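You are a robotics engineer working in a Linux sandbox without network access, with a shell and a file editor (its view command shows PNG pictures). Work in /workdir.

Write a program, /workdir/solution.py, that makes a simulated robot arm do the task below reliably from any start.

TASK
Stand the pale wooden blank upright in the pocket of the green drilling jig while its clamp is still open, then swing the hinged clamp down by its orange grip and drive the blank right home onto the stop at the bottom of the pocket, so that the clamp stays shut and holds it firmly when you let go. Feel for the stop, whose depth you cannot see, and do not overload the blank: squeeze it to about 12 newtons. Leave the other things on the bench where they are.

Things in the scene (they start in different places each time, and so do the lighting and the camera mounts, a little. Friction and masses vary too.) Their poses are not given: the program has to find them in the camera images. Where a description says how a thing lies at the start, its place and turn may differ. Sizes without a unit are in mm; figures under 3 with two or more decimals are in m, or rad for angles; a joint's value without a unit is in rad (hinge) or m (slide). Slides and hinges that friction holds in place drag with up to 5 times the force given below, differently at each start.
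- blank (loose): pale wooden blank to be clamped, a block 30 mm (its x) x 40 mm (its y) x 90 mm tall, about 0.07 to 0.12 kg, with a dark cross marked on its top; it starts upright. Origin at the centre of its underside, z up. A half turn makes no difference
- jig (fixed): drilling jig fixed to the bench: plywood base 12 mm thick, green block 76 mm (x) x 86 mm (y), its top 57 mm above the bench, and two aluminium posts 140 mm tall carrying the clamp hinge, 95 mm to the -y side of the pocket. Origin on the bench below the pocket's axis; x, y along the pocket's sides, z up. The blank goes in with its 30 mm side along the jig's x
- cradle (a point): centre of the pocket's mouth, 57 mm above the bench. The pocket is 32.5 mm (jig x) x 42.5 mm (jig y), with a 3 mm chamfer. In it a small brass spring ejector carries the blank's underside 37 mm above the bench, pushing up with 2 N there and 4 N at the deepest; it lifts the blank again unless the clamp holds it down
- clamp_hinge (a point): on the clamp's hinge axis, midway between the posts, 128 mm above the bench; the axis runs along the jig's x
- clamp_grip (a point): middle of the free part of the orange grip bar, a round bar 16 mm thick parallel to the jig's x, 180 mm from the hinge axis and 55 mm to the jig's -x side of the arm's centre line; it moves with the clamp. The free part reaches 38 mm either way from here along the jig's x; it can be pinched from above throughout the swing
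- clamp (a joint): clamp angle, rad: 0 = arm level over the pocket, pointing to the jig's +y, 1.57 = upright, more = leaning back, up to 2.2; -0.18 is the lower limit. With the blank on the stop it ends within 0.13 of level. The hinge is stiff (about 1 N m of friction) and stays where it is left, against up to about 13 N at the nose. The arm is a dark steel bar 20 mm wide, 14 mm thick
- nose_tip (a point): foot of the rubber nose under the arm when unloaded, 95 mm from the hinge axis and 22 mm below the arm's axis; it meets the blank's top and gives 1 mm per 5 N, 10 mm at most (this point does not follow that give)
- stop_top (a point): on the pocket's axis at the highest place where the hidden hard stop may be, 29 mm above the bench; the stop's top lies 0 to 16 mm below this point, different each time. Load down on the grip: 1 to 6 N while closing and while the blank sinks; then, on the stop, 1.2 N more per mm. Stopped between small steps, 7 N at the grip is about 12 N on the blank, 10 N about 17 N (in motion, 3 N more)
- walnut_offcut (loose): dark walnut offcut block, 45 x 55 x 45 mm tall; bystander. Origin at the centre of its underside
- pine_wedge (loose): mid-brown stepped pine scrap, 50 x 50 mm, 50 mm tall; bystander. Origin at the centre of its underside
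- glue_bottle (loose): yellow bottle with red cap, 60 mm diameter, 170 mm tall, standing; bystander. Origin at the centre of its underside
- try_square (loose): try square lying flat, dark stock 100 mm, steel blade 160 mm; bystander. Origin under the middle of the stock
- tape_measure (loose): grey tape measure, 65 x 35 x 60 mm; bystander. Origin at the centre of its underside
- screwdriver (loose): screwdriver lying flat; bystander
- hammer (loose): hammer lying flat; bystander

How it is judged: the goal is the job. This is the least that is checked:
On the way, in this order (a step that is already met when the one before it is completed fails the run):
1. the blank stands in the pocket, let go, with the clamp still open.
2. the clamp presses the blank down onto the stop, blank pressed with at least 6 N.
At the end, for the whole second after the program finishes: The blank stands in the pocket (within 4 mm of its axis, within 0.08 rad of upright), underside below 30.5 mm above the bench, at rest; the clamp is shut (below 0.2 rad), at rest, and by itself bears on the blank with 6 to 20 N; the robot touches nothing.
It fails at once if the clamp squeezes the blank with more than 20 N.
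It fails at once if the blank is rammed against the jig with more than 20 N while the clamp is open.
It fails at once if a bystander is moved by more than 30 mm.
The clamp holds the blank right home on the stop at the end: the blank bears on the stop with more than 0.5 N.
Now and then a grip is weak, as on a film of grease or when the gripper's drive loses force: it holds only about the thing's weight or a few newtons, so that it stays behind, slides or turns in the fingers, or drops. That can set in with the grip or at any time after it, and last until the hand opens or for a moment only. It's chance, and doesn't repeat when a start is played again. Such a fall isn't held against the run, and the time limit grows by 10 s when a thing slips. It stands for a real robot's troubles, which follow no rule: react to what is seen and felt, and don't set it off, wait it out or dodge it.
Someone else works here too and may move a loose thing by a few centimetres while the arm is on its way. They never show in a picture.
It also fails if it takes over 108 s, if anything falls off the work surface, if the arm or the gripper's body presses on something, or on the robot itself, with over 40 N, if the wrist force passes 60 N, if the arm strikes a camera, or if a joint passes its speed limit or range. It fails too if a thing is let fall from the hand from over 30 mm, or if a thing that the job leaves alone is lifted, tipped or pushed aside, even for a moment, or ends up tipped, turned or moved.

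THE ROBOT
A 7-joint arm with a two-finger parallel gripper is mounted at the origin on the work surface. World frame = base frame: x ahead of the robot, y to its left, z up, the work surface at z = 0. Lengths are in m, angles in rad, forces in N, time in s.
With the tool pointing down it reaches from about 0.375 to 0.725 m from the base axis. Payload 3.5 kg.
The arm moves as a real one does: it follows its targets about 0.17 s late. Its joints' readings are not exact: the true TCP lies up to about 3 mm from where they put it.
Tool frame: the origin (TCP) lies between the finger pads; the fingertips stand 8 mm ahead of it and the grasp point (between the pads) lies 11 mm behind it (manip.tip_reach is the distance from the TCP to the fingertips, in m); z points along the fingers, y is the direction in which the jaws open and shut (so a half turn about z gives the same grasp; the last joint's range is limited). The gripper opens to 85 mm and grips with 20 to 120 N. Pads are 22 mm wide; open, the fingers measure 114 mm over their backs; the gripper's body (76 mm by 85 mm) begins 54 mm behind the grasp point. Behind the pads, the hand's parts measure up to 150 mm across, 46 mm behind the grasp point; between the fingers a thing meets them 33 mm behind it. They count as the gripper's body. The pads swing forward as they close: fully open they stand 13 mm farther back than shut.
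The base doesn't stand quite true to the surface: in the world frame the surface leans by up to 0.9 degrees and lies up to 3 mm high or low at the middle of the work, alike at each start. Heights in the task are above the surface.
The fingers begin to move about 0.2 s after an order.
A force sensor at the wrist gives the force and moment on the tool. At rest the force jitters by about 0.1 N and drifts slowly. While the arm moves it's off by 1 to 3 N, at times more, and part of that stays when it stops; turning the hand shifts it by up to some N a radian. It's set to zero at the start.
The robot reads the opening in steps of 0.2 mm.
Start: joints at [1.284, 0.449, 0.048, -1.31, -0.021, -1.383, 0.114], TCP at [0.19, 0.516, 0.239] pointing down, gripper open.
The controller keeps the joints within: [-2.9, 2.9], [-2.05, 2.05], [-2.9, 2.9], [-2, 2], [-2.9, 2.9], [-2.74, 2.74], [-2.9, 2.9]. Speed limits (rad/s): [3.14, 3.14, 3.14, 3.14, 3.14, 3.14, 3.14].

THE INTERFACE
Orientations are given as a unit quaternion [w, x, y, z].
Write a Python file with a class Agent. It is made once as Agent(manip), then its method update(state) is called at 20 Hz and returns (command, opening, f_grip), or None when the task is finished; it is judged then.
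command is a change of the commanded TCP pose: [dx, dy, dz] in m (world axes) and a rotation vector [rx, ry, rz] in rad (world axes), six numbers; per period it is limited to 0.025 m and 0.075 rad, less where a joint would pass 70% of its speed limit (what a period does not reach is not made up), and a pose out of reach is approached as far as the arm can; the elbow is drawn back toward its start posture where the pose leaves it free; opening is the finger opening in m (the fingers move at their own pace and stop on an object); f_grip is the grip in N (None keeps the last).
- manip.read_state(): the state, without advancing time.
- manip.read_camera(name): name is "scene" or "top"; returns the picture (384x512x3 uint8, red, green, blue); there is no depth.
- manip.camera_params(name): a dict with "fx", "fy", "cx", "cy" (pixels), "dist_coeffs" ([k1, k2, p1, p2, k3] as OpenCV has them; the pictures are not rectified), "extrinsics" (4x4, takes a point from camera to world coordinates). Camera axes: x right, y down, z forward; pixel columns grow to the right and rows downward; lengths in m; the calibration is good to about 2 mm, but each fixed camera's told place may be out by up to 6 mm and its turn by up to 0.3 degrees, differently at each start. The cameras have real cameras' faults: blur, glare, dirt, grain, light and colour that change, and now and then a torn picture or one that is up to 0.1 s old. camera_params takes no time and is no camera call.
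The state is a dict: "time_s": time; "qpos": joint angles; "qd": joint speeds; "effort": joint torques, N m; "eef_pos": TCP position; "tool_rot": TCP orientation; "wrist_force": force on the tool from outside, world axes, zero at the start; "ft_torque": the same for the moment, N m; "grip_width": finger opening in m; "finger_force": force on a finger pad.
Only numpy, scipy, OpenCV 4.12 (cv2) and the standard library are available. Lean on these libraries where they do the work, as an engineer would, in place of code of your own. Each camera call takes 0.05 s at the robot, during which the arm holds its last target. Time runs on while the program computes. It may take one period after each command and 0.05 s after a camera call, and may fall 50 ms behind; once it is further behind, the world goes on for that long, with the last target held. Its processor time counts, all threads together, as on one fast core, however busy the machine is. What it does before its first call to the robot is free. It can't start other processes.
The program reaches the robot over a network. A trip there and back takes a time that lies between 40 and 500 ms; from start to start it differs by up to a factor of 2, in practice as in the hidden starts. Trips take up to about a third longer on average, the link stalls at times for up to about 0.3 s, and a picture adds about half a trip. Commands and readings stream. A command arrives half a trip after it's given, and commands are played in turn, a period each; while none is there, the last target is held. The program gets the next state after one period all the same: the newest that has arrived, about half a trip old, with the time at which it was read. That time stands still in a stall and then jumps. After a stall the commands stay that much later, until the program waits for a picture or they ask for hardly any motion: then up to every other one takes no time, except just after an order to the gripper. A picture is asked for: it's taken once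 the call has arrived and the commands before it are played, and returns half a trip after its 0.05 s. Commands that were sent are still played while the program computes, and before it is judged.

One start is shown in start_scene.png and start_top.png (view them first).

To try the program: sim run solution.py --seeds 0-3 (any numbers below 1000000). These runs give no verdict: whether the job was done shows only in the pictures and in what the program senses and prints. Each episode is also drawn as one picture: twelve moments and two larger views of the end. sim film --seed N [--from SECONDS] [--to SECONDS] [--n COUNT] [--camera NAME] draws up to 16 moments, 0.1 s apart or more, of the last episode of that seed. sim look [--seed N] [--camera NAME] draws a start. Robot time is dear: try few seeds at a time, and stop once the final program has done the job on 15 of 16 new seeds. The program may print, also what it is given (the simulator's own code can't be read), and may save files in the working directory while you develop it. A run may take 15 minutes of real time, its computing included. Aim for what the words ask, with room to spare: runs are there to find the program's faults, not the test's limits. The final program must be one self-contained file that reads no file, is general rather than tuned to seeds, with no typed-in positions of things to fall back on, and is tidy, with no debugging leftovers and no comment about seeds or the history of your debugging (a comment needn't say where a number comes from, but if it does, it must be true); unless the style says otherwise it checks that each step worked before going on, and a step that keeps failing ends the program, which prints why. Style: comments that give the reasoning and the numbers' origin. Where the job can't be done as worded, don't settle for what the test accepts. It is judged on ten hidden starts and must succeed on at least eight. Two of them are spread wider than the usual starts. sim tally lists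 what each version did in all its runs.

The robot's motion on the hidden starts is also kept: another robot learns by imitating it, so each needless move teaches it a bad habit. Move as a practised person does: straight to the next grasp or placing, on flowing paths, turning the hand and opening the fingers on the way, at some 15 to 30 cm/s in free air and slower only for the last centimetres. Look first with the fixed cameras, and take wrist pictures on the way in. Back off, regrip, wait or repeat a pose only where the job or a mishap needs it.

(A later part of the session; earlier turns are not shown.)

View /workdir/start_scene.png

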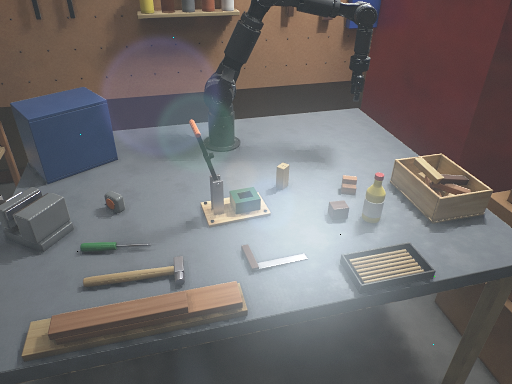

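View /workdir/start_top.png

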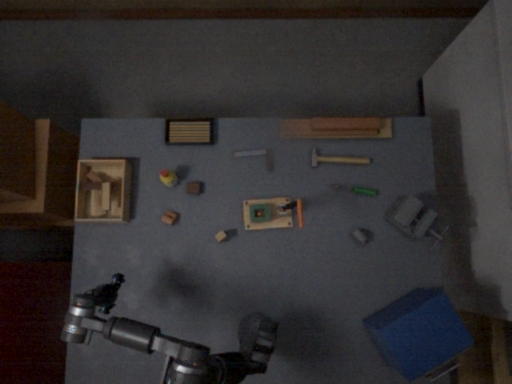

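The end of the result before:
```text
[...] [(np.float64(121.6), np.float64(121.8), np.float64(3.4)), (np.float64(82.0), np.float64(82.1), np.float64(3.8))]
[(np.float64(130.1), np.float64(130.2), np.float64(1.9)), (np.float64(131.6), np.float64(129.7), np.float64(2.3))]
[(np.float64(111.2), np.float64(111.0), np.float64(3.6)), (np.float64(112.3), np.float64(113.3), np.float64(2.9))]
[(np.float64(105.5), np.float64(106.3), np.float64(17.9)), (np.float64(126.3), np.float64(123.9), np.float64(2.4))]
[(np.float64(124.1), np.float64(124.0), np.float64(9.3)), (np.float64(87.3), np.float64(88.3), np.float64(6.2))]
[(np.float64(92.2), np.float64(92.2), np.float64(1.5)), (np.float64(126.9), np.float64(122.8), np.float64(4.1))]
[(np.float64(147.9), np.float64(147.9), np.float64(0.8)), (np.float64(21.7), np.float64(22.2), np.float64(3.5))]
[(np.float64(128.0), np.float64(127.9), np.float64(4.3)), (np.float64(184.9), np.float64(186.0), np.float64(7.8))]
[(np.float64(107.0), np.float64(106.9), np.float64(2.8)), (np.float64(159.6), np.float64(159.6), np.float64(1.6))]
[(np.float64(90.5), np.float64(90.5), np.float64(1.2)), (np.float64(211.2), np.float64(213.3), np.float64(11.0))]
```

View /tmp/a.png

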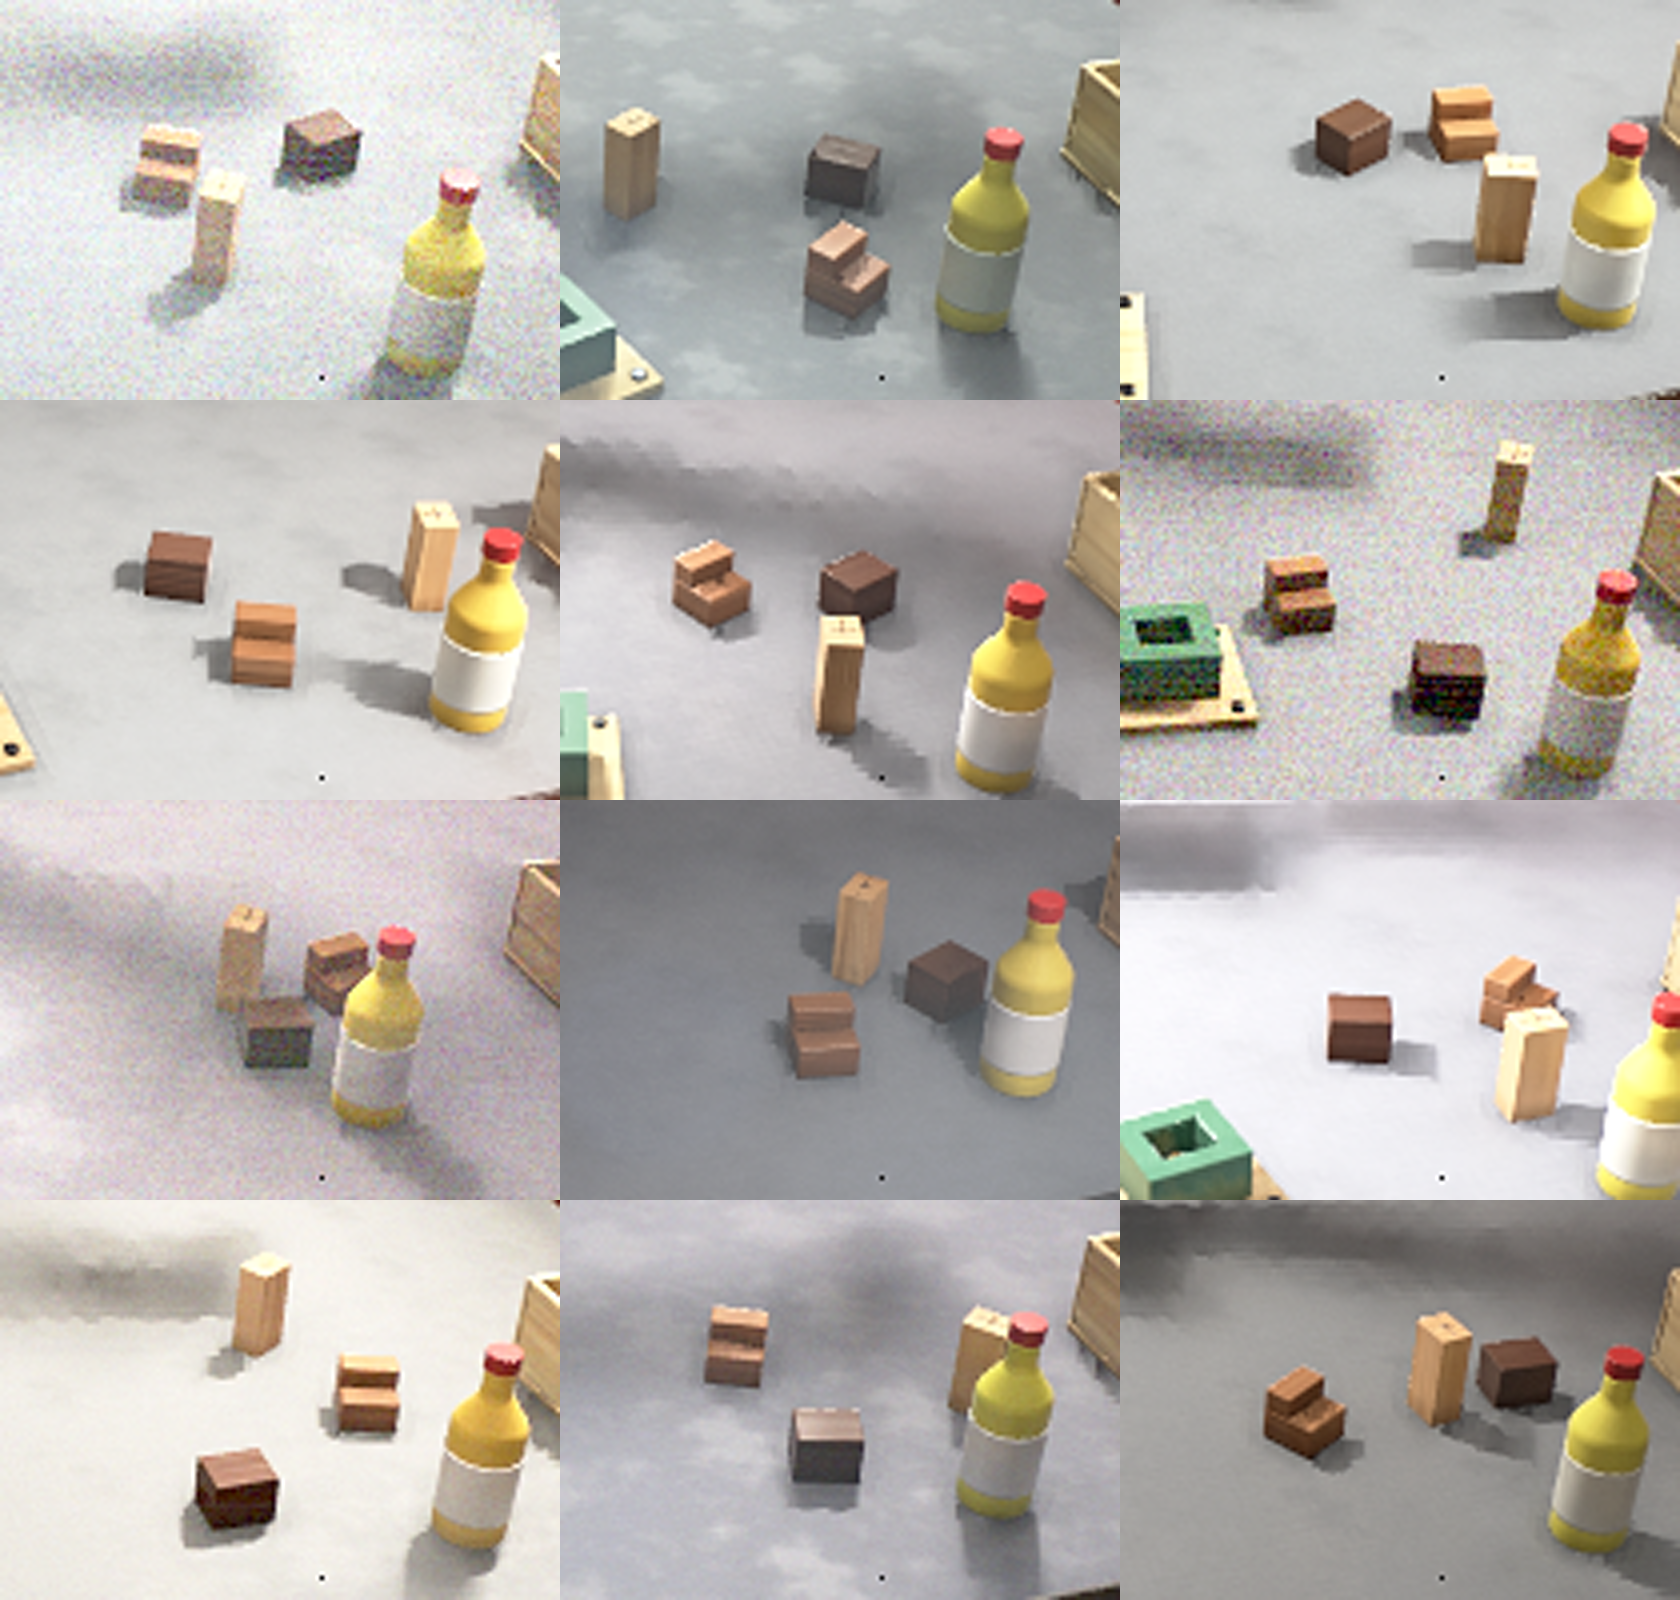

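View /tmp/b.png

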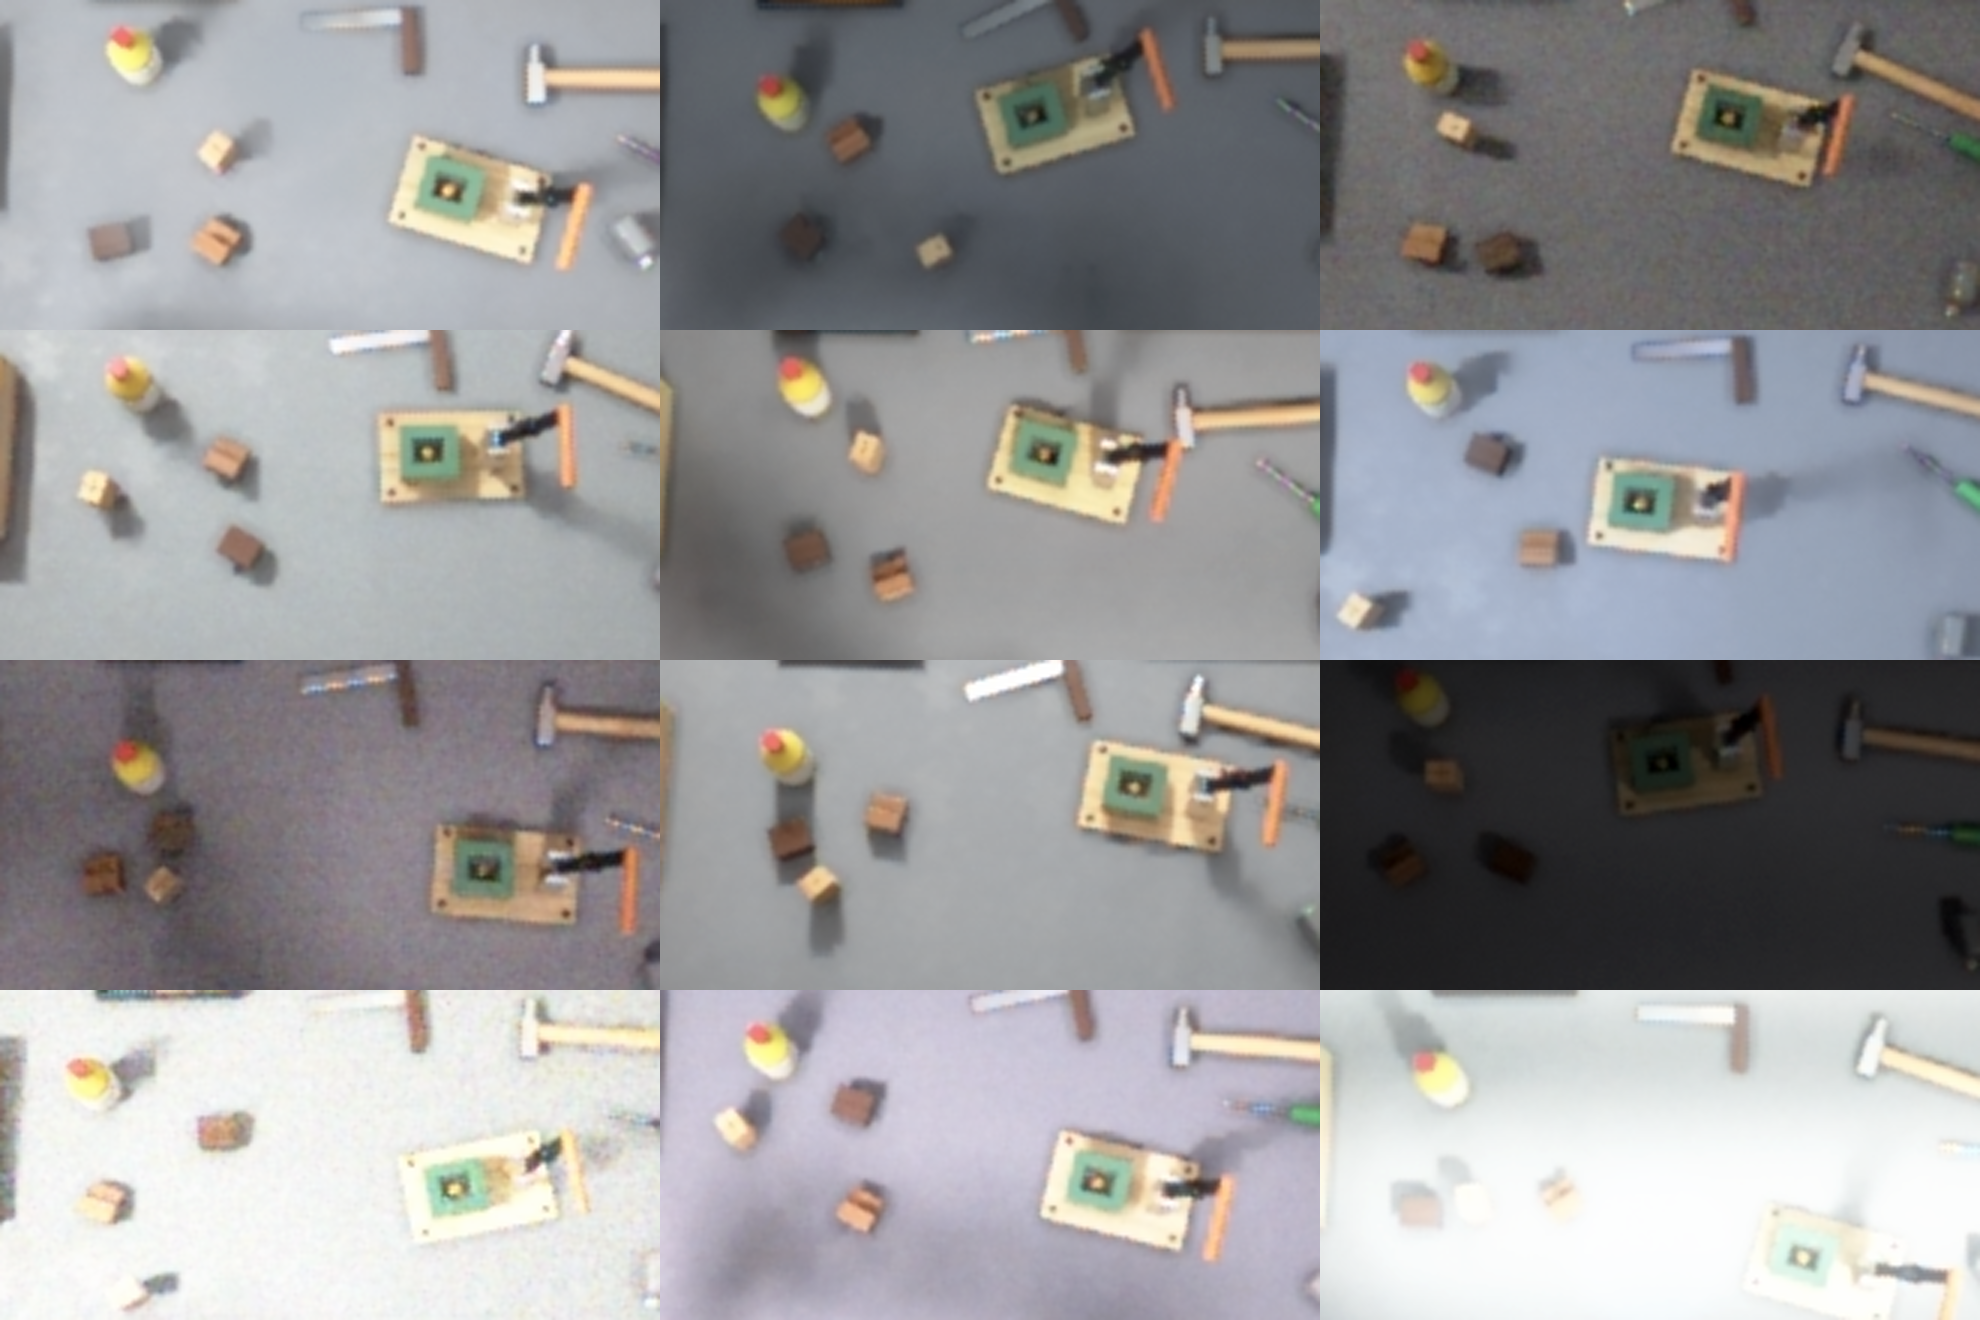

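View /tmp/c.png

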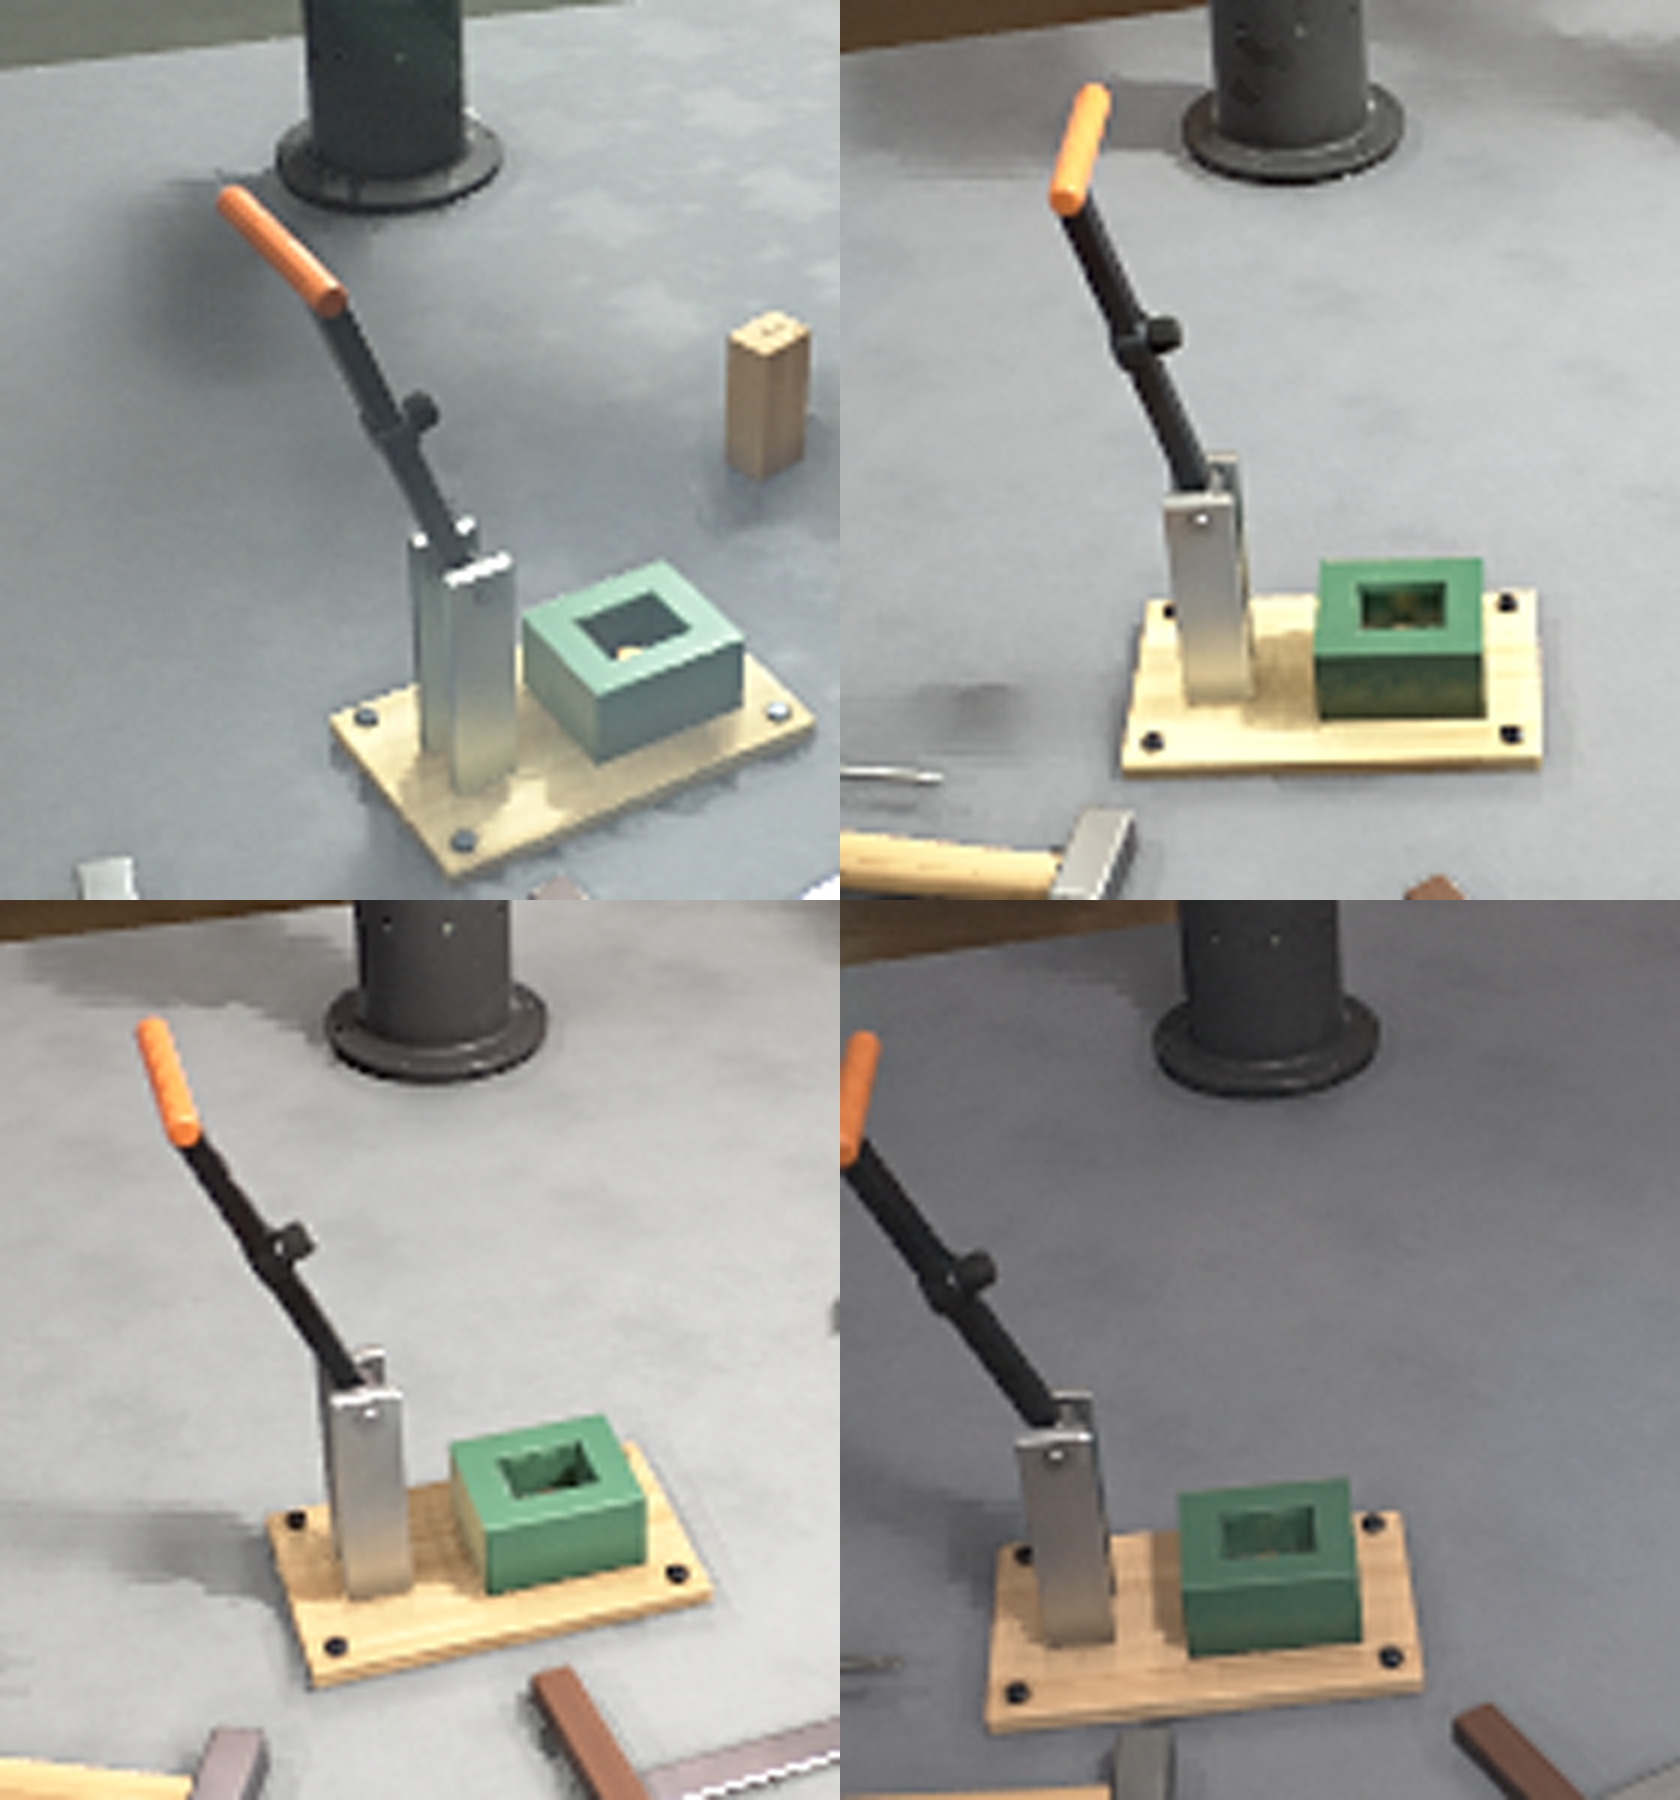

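```bash
cd /workdir; cat > probe.py <<'E'
import numpy as np, pickle, os
from scipy.spatial.transform import Rotation as R
def rot(q): return R.from_quat(np.roll(q,-1))
def down(y): return R.from_euler('z',y)*R.from_euler('x',np.pi)
class Agent:
    def __init__(s,m): s.m=m; s.g=None; s.log=[]; s.op=0.0
    def update(s,st):
        s.st=st
        if s.g is None:
            s.p=st['eef_pos'].copy(); s.r=rot(st['tool_rot']); s.g=s.run()
        s.log.append((dict(st),s.p.copy()))
        try: return next(s.g)
        except StopIteration:
            pickle.dump(s.log,open('/workdir/data/probe%d.pk'%os.getpid(),'wb')); return None
    def step(s,p,r):
        c=np.r_[p-s.p,(r*s.r.inv()).as_rotvec()]; s.p=np.array(p,float); s.r=r
        return c,s.op,20
    def go(s,p,r,v=.25):
        p0,r0=s.p.copy(),s.r; p=np.array(p); w=(r*r0.inv()).as_rotvec()
        n=int(max(np.linalg.norm(p-p0)/v*1.5,np.linalg.norm(w)*1.5,.3)*20)
        for i in range(1,n+1):
            u=i/n;u=u*u*(3-2*u); yield s.step(p0+(p-p0)*u,R.from_rotvec(w*u)*r0)
    def wait(s,n):
        for i in range(n): yield s.step(s.p,s.r)
    def run(s):
        for x,y,yaw in((.36,.33,1.2),(.61,.14,1.57),(.38,.08,0.),(.38,-.2,0.)):
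            yield from s.go([x,y,.13],down(yaw))
            yield from s.go([x,y,.024],down(yaw))
            yield from s.wait(12)
            print('free',np.round((s.st['eef_pos']-s.p)*1e3,2),np.round(s.st['wrist_force'],2),np.round(s.st['qpos'],2))
            f0=s.st['wrist_force'].copy()
            while s.st['wrist_force'][2]-f0[2]<3 and s.p[2]>-.01: yield s.step(s.p-[0,0,.0003],s.r)
            yield from s.wait(12)
            print('touch',np.round(s.st['eef_pos']*1e3,2),np.round(s.p*1e3,2),np.round(s.st['wrist_force']-f0,2),s.st['grip_width'])
            yield from s.go([x,y,.13],down(yaw))
E
sim run probe.py --seeds 2-3; sim run probe.py --seeds 10; ls data
```

```text
seed 2: ran (33.21 s)
  peaks (forces smoothed over 0.04 s; joint_speed as a share of its limit): {'wrist_N': 36.66, 'joint_speed': 0.3}
  printed:
    free [1.74 0.32 2.21] [ 0.44 -0.04 -0.21] [ 0.9   0.58 -0.07 -1.77  0.05 -0.79 -0.39]
    touch [361.45 330.51   7.6 ] [360.  330.    3.9] [-4.09 -2.76 24.84] -0.0
    free [1.57 2.11 2.07] [-0.13 -0.07 -0.32] [ 0.28  0.82  0.06 -1.3  -0.05 -1.02 -1.23]
    touch [611.41 140.43   8.37] [610.  140.    5.1] [-0.32  1.19 13.4 ] -0.0
    free [1.99 0.01 2.5 ] [-0.25 -0.1  -0.23] [ 0.65  0.51 -0.38 -1.99  0.28 -0.69  0.1 ]
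    touch [381.36  80.47   5.58] [380.   80.    2.1] [-2.15  1.55 36.62] -0.0
    free [2.01 0.74 2.03] [-0.68 -0.18  0.  ] [-0.05  0.59 -0.4  -1.86  0.32 -0.75 -0.63]
    touch [ 381.45 -199.66    3.18] [ 3.8e+02 -2.0e+02 -3.0e-01] [-2.76  4.44 33.66] -0.0
seed 3: ran (33.27 s)
  peaks (forces smoothed over 0.04 s; joint_speed as a share of its limit): {'wrist_N': 34.63, 'joint_speed': 0.3}
  printed:
    free [1.7  0.41 1.97] [-0.14 -0.02 -0.47] [ 0.9   0.58 -0.07 -1.77  0.05 -0.79 -0.39]
    touch [361.44 330.51   7.67] [360.  330.    4.2] [-2.58 -1.83 22.75] -0.0
    free [1.57 2.43 2.31] [-0.25  0.31 -0.53] [ 0.28  0.82  0.06 -1.3  -0.05 -1.02 -1.23]
    touch [611.45 140.42   8.29] [610.  140.    4.5] [-2.26  1.04 17.25] -0.0
    free [ 2.04 -0.27  4.64] [ 0.7   0.03 -0.7 ] [ 0.65  0.5  -0.38 -1.99  0.27 -0.7   0.1 ]
    touch [381.38  80.47   5.62] [380.   80.    2.4] [-3.07  1.65 34.91] -0.0
    free [2.06 0.72 2.21] [ 0.17 -0.34 -0.34] [-0.05  0.59 -0.4  -1.86  0.32 -0.75 -0.63]
    touch [ 381.44 -199.62    3.17] [ 3.8e+02 -2.0e+02 -3.0e-01] [-2.87  4.32 33.76] -0.0
seed 2 drawn, picture: /workdir/pics/film_14_2.png
seed 3 drawn, picture: /workdir/pics/film_14_3.png
2 run
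seed 10: ran (33.47 s)
  peaks (forces smoothed over 0.04 s; joint_speed as a share of its limit): {'wrist_N': 37.61, 'joint_speed': 0.3}
  printed:
    free [1.67 0.43 1.88] [-0.03  0.08 -0.4 ] [ 0.9   0.58 -0.07 -1.77  0.05 -0.79 -0.39]
    touch [361.46 330.54   7.56] [360.  330.    3.6] [-4.13 -2.79 27.32] -0.0
    free [1.57 1.87 1.94] [-0.05 -0.46 -0.34] [ 0.28  0.82  0.06 -1.3  -0.05 -1.02 -1.23]
    touch [611.49 140.41   8.19] [610.  140.    3.9] [-3.95  1.58 21.1 ] -0.0
    free [1.79 0.31 1.83] [-0.05  0.26 -0.28] [ 0.65  0.51 -0.38 -1.99  0.28 -0.69  0.1 ]
    touch [381.35  80.49   5.71] [380.   80.    2.7] [-0.82  1.65 29.82] -0.0
    free [1.88 0.61 1.82] [0.54 0.21 0.04] [-0.05  0.59 -0.4  -1.86  0.32 -0.75 -0.63]
    touch [ 381.43 -199.65    3.11] [ 380.  -200.    -0.6] [-3.56  5.56 36.94] -0.0
seed 10 drawn, picture: /workdir/pics/film_15_10.png
1 run
probe3641.pk
probe3642.pk
probe4861.pk
s0.pk
s1.pk
s10.pk
s11.pk
s2.pk
s3.pk
s4.pk
s5.pk
s6.pk
s7.pk
s8.pk
s9.pk
```

```bash
cd /workdir; python3 -c "import matplotlib;print(matplotlib.__version__)"; python3 -c "
import pickle,numpy as np
np.set_printoptions(precision=2,suppress=True,linewidth=200)
L=pickle.load(open('data/probe3641.pk','rb'))
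for i,(s,p) in enumerate(L[:290]):
  if (i<50 and i%3==0) or 55<i<150 and i%2==0 or 245<i: print(i,round(s['time_s'],2),p*1e3,(s['eef_pos']-p)*1e3,s['wrist_force'],s['ft_torque'],round(s['grip_width']*1e3,1))
"
```

```text
0 0.0 [188.62 515.68 238.05] [0. 0. 0.] [0. 0. 0.] [ 0.  0. -0.] 85.4
3 0.03 [192.86 511.09 235.38] [-4.23  4.58  2.68] [-0.12 -0.07  0.02] [ 0.   -0.   -0.01] 85.4
6 0.23 [204.44 498.55 228.07] [-15.75  17.11  10.15] [-0.07 -0.04 -0.04] [ 0.01  0.   -0.01] 85.4
9 0.38 [221.67 479.88 217.21] [-31.8   35.25  21.39] [-0.17  0.14 -0.3 ] [0.02 0.01 0.  ] 72.2
12 0.53 [242.85 456.93 203.86] [-49.76  53.89  31.73] [-1.23  0.44  0.13] [ 0.05  0.09 -0.  ] 50.3
15 0.68 [266.29 431.53 189.08] [-58.95  65.25  38.65] [0.27 0.39 0.73] [ 0.03  0.01 -0.  ] 25.5
18 0.8 [290.29 405.52 173.95] [-69.24  76.98  45.58] [-0.52  0.09  1.71] [0.01 0.02 0.01] 7.2
21 0.98 [313.17 380.74 159.52] [-66.46  74.42  44.12] [-0.78  0.4   1.75] [ 0.01  0.01 -0.  ] 0.0
24 1.11 [333.22 359.01 146.88] [-67.1   75.3   44.64] [ 0.19 -0.06  1.47] [ 0.  0. -0.] 0.0
27 1.27 [348.76 342.18 137.09] [-56.14  63.54  38.04] [-0.96 -1.71  0.85] [-0.01  0.01 -0.  ] 0.0
30 1.43 [358.08 332.09 131.21] [-41.29  48.18  31.4 ] [ 1.08 -1.93 -1.75] [-0.05 -0.05 -0.  ] 0.0
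33 1.58 [360.   330.   127.91] [-22.99  27.87  21.93] [ 0.08  1.08 -0.21] [-0.01 -0.01  0.  ] 0.0
36 1.73 [360.   330.   102.52] [-8.46 11.77 37.88] [ 0.28 -0.75 -0.58] [-0.03 -0.02  0.  ] 0.0
39 1.88 [360.   330.    63.87] [-0.8   3.1  70.22] [ 0.44 -0.52  0.6 ] [-0.03 -0.02  0.  ] 0.0
42 2.03 [360.   330.    31.85] [ 1.89  0.75 92.75] [-0.06  0.31  0.8 ] [-0.01 -0.   -0.01] 0.0
45 2.17 [360. 330.  24.] [ 2.5   0.22 77.68] [-0.47  0.59  0.7 ] [ 0.   -0.   -0.01] 0.0
48 2.33 [360. 330.  24.] [ 2.36  0.05 38.62] [ 0.6   0.52 -1.14] [-0.    0.01  0.  ] 0.0
56 2.73 [360. 330.  24.] [1.74 0.32 2.21] [ 0.44 -0.04 -0.21] [0.   0.01 0.  ] 0.0
58 2.82 [360.  330.   23.4] [1.65 0.44 2.4 ] [-0.01 -0.32 -0.03] [0.   0.01 0.  ] 0.0
60 2.89 [360.  330.   22.8] [1.53 0.53 2.79] [-0.19 -0.01 -0.12] [-0.    0.01 -0.01] 0.0
62 3.02 [360.  330.   22.2] [1.38 0.59 3.1 ] [ 0.17 -0.28 -0.12] [ 0.    0.01 -0.  ] 0.0
64 3.13 [360.  330.   21.6] [1.29 0.63 3.22] [ 0.12 -0.18  0.11] [ 0.  0. -0.] 0.0
66 3.24 [360. 330.  21.] [1.34 0.54 3.21] [ 0.17 -0.48  0.02] [-0.01  0.   -0.  ] 0.0
68 3.33 [360.  330.   20.4] [1.35 0.51 3.29] [ 0.26 -0.44  0.31] [-0.    0.01 -0.  ] 0.0
70 3.41 [360.  330.   19.8] [1.39 0.5  3.41] [0.25 0.   0.23] [-0.    0.01  0.01] 0.0
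72 3.53 [360.  330.   19.2] [1.39 0.47 3.23] [ 0.56 -0.23  0.16] [0.01 0.   0.  ] 0.0
74 3.63 [360.  330.   18.6] [1.41 0.48 3.25] [ 0.17 -0.28  0.26] [ 0.    0.01 -0.  ] 0.0
76 3.73 [360. 330.  18.] [1.41 0.45 3.24] [-0.03 -0.41  0.15] [-0.   -0.   -0.01] 0.0
78 3.83 [360.  330.   17.4] [1.4  0.49 3.25] [-0.19 -0.01  0.41] [0.01 0.   0.01] 0.0
80 3.91 [360.  330.   16.8] [1.42 0.45 3.39] [0.03 0.06 0.44] [-0.    0.01  0.  ] 0.0
82 4.01 [360.  330.   16.2] [1.43 0.44 3.4 ] [0.44 0.05 0.06] [ 0.    0.01 -0.01] 0.0
84 4.13 [360.  330.   15.6] [1.42 0.45 3.25] [-0.   -0.27  0.26] [-0.  0. -0.] 0.0
86 4.23 [360. 330.  15.] [1.42 0.44 3.25] [-0.17 -0.11  0.36] [0.   0.01 0.  ] 0.0
88 4.33 [360.  330.   14.4] [1.43 0.47 3.33] [ 0.39 -0.21  0.08] [-0.    0.01  0.  ] 0.0
90 4.42 [360.  330.   13.8] [1.42 0.47 3.35] [ 0.06 -0.1   0.29] [-0.  0. -0.] 0.0
92 4.53 [360.  330.   13.2] [1.43 0.45 3.31] [-0.11  0.11  0.42] [-0.  0.  0.] 0.0
94 4.63 [360.  330.   12.6] [1.41 0.47 3.31] [ 0.15 -0.03  0.4 ] [-0.  0. -0.] 0.0
96 4.72 [360. 330.  12.] [1.43 0.46 3.36] [ 0.39 -0.19  0.34] [0.   0.01 0.01] 0.0
98 4.73 [360.  330.   11.4] [1.43 0.45 3.9 ] [ 0.49 -0.14  0.52] [-0.01  0.01  0.01] 0.0
100 4.92 [360.  330.   10.8] [1.41 0.45 3.4 ] [ 0.22 -0.29 -0.05] [ 0.    0.01 -0.  ] 0.0
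102 5.03 [360.  330.   10.2] [1.43 0.44 3.53] [-0.12  0.02 -0.26] [-0.    0.01  0.  ] 0.0
104 5.12 [360.  330.    9.6] [1.44 0.44 3.81] [ 0.22 -0.34 -0.06] [ 0.  0. -0.] 0.0
106 5.23 [360. 330.   9.] [1.43 0.45 3.87] [ 0.08 -0.08  0.01] [-0. -0. -0.] 0.0
108 5.33 [360.  330.    8.4] [1.43 0.45 3.89] [-0.   -0.09 -0.08] [ 0. -0.  0.] 0.0
110 5.43 [360.  330.    7.8] [1.41 0.45 3.91] [-0.18  0.16  0.31] [-0.01  0.   -0.01] 0.0
112 5.53 [360.  330.    7.2] [1.42 0.45 3.9 ] [-0.39  0.02  0.18] [0.   0.01 0.  ] 0.0
114 5.61 [360.  330.    6.6] [1.41 0.45 4.04] [-0.14  0.02  0.15] [0. 0. 0.] 0.0
116 5.72 [360. 330.   6.] [1.43 0.46 4.  ] [ 0.14 -0.3   0.3 ] [-0.    0.    0.01] 0.0
118 5.83 [360.  330.    5.4] [1.43 0.45 3.9 ] [ 0.04 -0.08  0.35] [-0.01  0.    0.  ] 0.0
120 5.93 [360.  330.    4.8] [1.43 0.47 3.91] [-0.26 -0.4   0.03] [-0.    0.01 -0.01] 0.0
122 6.0 [360.  330.    4.2] [1.45 0.44 4.11] [-0.06 -0.13  0.07] [-0.    0.01 -0.  ] 0.0
124 6.12 [360.  330.    3.9] [1.41 0.42 4.09] [-0.38  0.15  7.68] [0.03 0.08 0.  ] -0.0
126 6.22 [360.  330.    3.9] [1.41 0.44 3.99] [-0.33 -0.04 12.18] [ 0.03  0.06 -0.  ] -0.0
128 6.33 [360.  330.    3.9] [1.41 0.44 3.88] [-0.23 -0.09 17.77] [ 0.02  0.06 -0.  ] -0.0
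130 6.43 [360.  330.    3.9] [1.43 0.42 3.77] [-1.54 -0.9  22.66] [-0.12  0.31 -0.  ] -0.0
132 6.5 [360.  330.    3.9] [1.44 0.47 3.75] [-2.66 -2.06 23.44] [-0.32  0.47 -0.02] -0.0
134 6.63 [360.  330.    3.9] [1.45 0.53 3.72] [-3.81 -2.71 24.77] [-0.49  0.66 -0.02] -0.0
136 6.73 [360.   330.     5.51] [1.47 0.52 2.1 ] [-3.66 -2.78 24.75] [-0.51  0.65 -0.02] -0.0
138 6.82 [360.   330.    17.01] [ 1.47  0.51 -9.4 ] [-3.53 -2.67 24.9 ] [-0.51  0.66 -0.02] -0.0
140 6.92 [360.   330.    36.59] [  1.46   0.53 -29.  ] [-3.79 -3.02 25.21] [-0.57  0.69 -0.02] -0.0
142 7.03 [360.   330.    60.65] [  1.29   0.59 -52.59] [ 2.21 -1.62  1.64] [-0.26 -0.23 -0.  ] -0.0
144 7.12 [360.   330.    85.61] [ -0.34  -1.85 -71.76] [ 1.14 -0.17 -0.96] [-0.01  0.02 -0.  ] 0.0
146 7.21 [360.   330.   107.88] [ -1.37  -1.87 -81.09] [ 0.6   0.25 -0.24] [0.01 0.01 0.01] 0.0
148 7.33 [360.   330.   123.87] [ -0.03   0.12 -70.61] [ 0.3   1.46 -1.3 ] [ 0.09 -0.07  0.01] 0.0
246 12.22 [610.  140.   13.5] [1.43 0.47 3.37] [ 0.47 -0.1   0.1 ] [ 0.    0.01 -0.  ] 0.0
247 12.28 [610.  140.   13.2] [1.43 0.44 3.27] [ 0.14 -0.16  0.16] [0.01 0.01 0.  ] 0.0
248 12.32 [610.  140.   12.9] [1.42 0.45 3.31] [ 0.23 -0.03  0.03] [ 0. -0. -0.] 0.0
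249 12.38 [610.  140.   12.6] [1.44 0.45 3.31] [ 0.21  0.12 -0.01] [ 0.  0. -0.] 0.0
250 12.43 [610.  140.   12.3] [1.41 0.43 3.3 ] [0.17 0.21 0.06] [-0.01  0.01 -0.  ] 0.0
251 12.44 [610. 140.  12.] [1.4  0.43 3.49] [ 0.36 -0.11  0.05] [ 0.  0. -0.] 0.0
252 12.49 [610.  140.   11.7] [1.41 0.46 3.5 ] [ 0.25 -0.42 -0.08] [0.   0.01 0.  ] 0.0
253 12.56 [610.  140.   11.4] [1.41 0.45 3.4 ] [ 0.12 -0.11  0.04] [-0.01  0.01  0.  ] 0.0
254 12.6 [610.  140.   11.1] [1.41 0.46 3.45] [-0.1  -0.29 -0.2 ] [0. 0. 0.] 0.0
255 12.68 [610.  140.   10.8] [1.45 0.41 3.29] [-0.09 -0.13  0.35] [ 0.  0. -0.] 0.0
256 12.72 [610.  140.   10.5] [1.43 0.44 3.33] [ 0.42 -0.31  0.3 ] [ 0.   -0.   -0.01] 0.0
257 12.78 [610.  140.   10.2] [1.42 0.47 3.27] [0.23 0.22 0.12] [ 0.01  0.01 -0.  ] 0.0
258 12.82 [610.  140.    9.9] [1.4  0.45 3.29] [0.   0.15 0.33] [0.01 0.01 0.01] 0.0
259 12.86 [610.  140.    9.6] [1.42 0.44 3.42] [-0.05  0.2   0.21] [-0.01  0.01 -0.01] 0.0
260 12.9 [610.  140.    9.3] [1.41 0.44 3.45] [-0.14  0.11  0.03] [ 0. -0.  0.] 0.0
261 12.95 [610. 140.   9.] [1.41 0.46 3.46] [ 0.18 -0.33  0.16] [ 0.    0.01 -0.  ] 0.0
262 13.03 [610.  140.    8.7] [1.43 0.48 3.31] [ 0.1   0.04 -0.08] [0.   0.   0.01] 0.0
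263 13.07 [610.  140.    8.4] [1.43 0.45 3.37] [ 0.24 -0.12  0.14] [-0.  0.  0.] 0.0
264 13.13 [610.  140.    8.1] [1.43 0.44 3.3 ] [0.03 0.05 0.11] [-0.01  0.01  0.  ] 0.0
265 13.18 [610.  140.    7.8] [1.42 0.43 3.3 ] [ 0.07 -0.21 -0.15] [-0.  0.  0.] 0.0
266 13.23 [610.  140.    7.5] [1.43 0.47 3.31] [0.01 0.07 0.02] [-0.    0.01 -0.  ] 0.0
267 13.28 [610.  140.    7.2] [1.41 0.43 3.35] [0.06 0.37 0.24] [0. 0. 0.] 0.0
268 13.31 [610.  140.    6.9] [1.42 0.48 3.45] [0.03 0.29 0.03] [ 0.    0.01 -0.  ] 0.0
269 13.34 [610.  140.    6.6] [1.41 0.46 3.56] [ 0.11 -0.07 -0.08] [-0.    0.01  0.  ] 0.0
270 13.39 [610.  140.    6.3] [1.42 0.46 3.55] [ 0.23  0.   -0.03] [-0. -0. -0.] 0.0
271 13.46 [610. 140.   6.] [1.43 0.45 3.47] [-0.02 -0.26  0.22] [-0.    0.   -0.01] 0.0
272 13.51 [610.  140.    5.7] [1.4  0.47 3.46] [0.01 0.13 0.2 ] [0. 0. 0.] 0.0
273 13.58 [610.  140.    5.4] [1.41 0.45 3.31] [-0.21 -0.21  0.23] [0.01 0.01 0.  ] 0.0
274 13.63 [610.  140.    5.1] [1.4  0.45 3.5 ] [-0.06  0.19  3.08] [0.06 0.06 0.01] 0.0
275 13.68 [610.  140.    5.1] [1.42 0.43 3.47] [-0.26  0.54  4.94] [0.11 0.06 0.  ] -0.0
276 13.71 [610.  140.    5.1] [1.41 0.44 3.44] [-0.42  0.6   5.93] [0.12 0.07 0.  ] -0.0
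277 13.78 [610.  140.    5.1] [1.41 0.42 3.38] [-0.31  0.9   8.6 ] [0.19 0.1  0.  ] -0.0
278 13.81 [610.  140.    5.1] [1.42 0.39 3.37] [-0.5   1.08  9.61] [ 0.2   0.11 -0.  ] -0.0
279 13.86 [610.  140.    5.1] [1.42 0.41 3.34] [-0.42  1.04 10.96] [0.24 0.12 0.01] -0.0
280 13.92 [610.  140.    5.1] [1.42 0.4  3.29] [-0.42  1.41 12.34] [0.26 0.12 0.  ] -0.0
281 13.97 [610.  140.    5.1] [1.4  0.41 3.27] [-0.49  1.34 12.75] [0.27 0.14 0.  ] -0.0
282 14.03 [610.  140.    5.1] [1.42 0.41 3.27] [-0.47  1.26 12.84] [0.27 0.13 0.  ] -0.0
283 14.06 [610.  140.    5.1] [1.42 0.38 3.28] [-0.5   1.21 13.09] [0.27 0.13 0.  ] -0.0
284 14.12 [610.  140.    5.1] [1.41 0.41 3.27] [-0.5   1.16 12.9 ] [0.25 0.12 0.  ] -0.0
285 14.18 [610.  140.    5.1] [1.4  0.42 3.26] [-0.48  1.25 12.98] [0.24 0.12 0.  ] -0.0
286 14.22 [610.  140.    5.1] [1.41 0.43 3.27] [-0.45  1.12 13.07] [ 0.24  0.12 -0.01] -0.0
287 14.28 [610.   140.     6.92] [1.43 0.43 1.46] [-0.55  1.09 12.99] [0.23 0.14 0.01] -0.0
288 14.33 [610.   140.    12.02] [ 1.4   0.4  -3.66] [-0.61  1.23 13.16] [ 0.21  0.15 -0.  ] -0.0
289 14.38 [610.   140.    19.85] [  1.41   0.4  -11.5 ] [-0.65  0.95 13.12] [ 0.2   0.15 -0.  ] -0.0
Traceback (most recent call last):
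  File "<string>", line 1, in <module>
    import matplotlib;print(matplotlib.__version__)
    ^^^^^^^^^^^^^^^^^
ModuleNotFoundError: No module named 'matplotlib'
```

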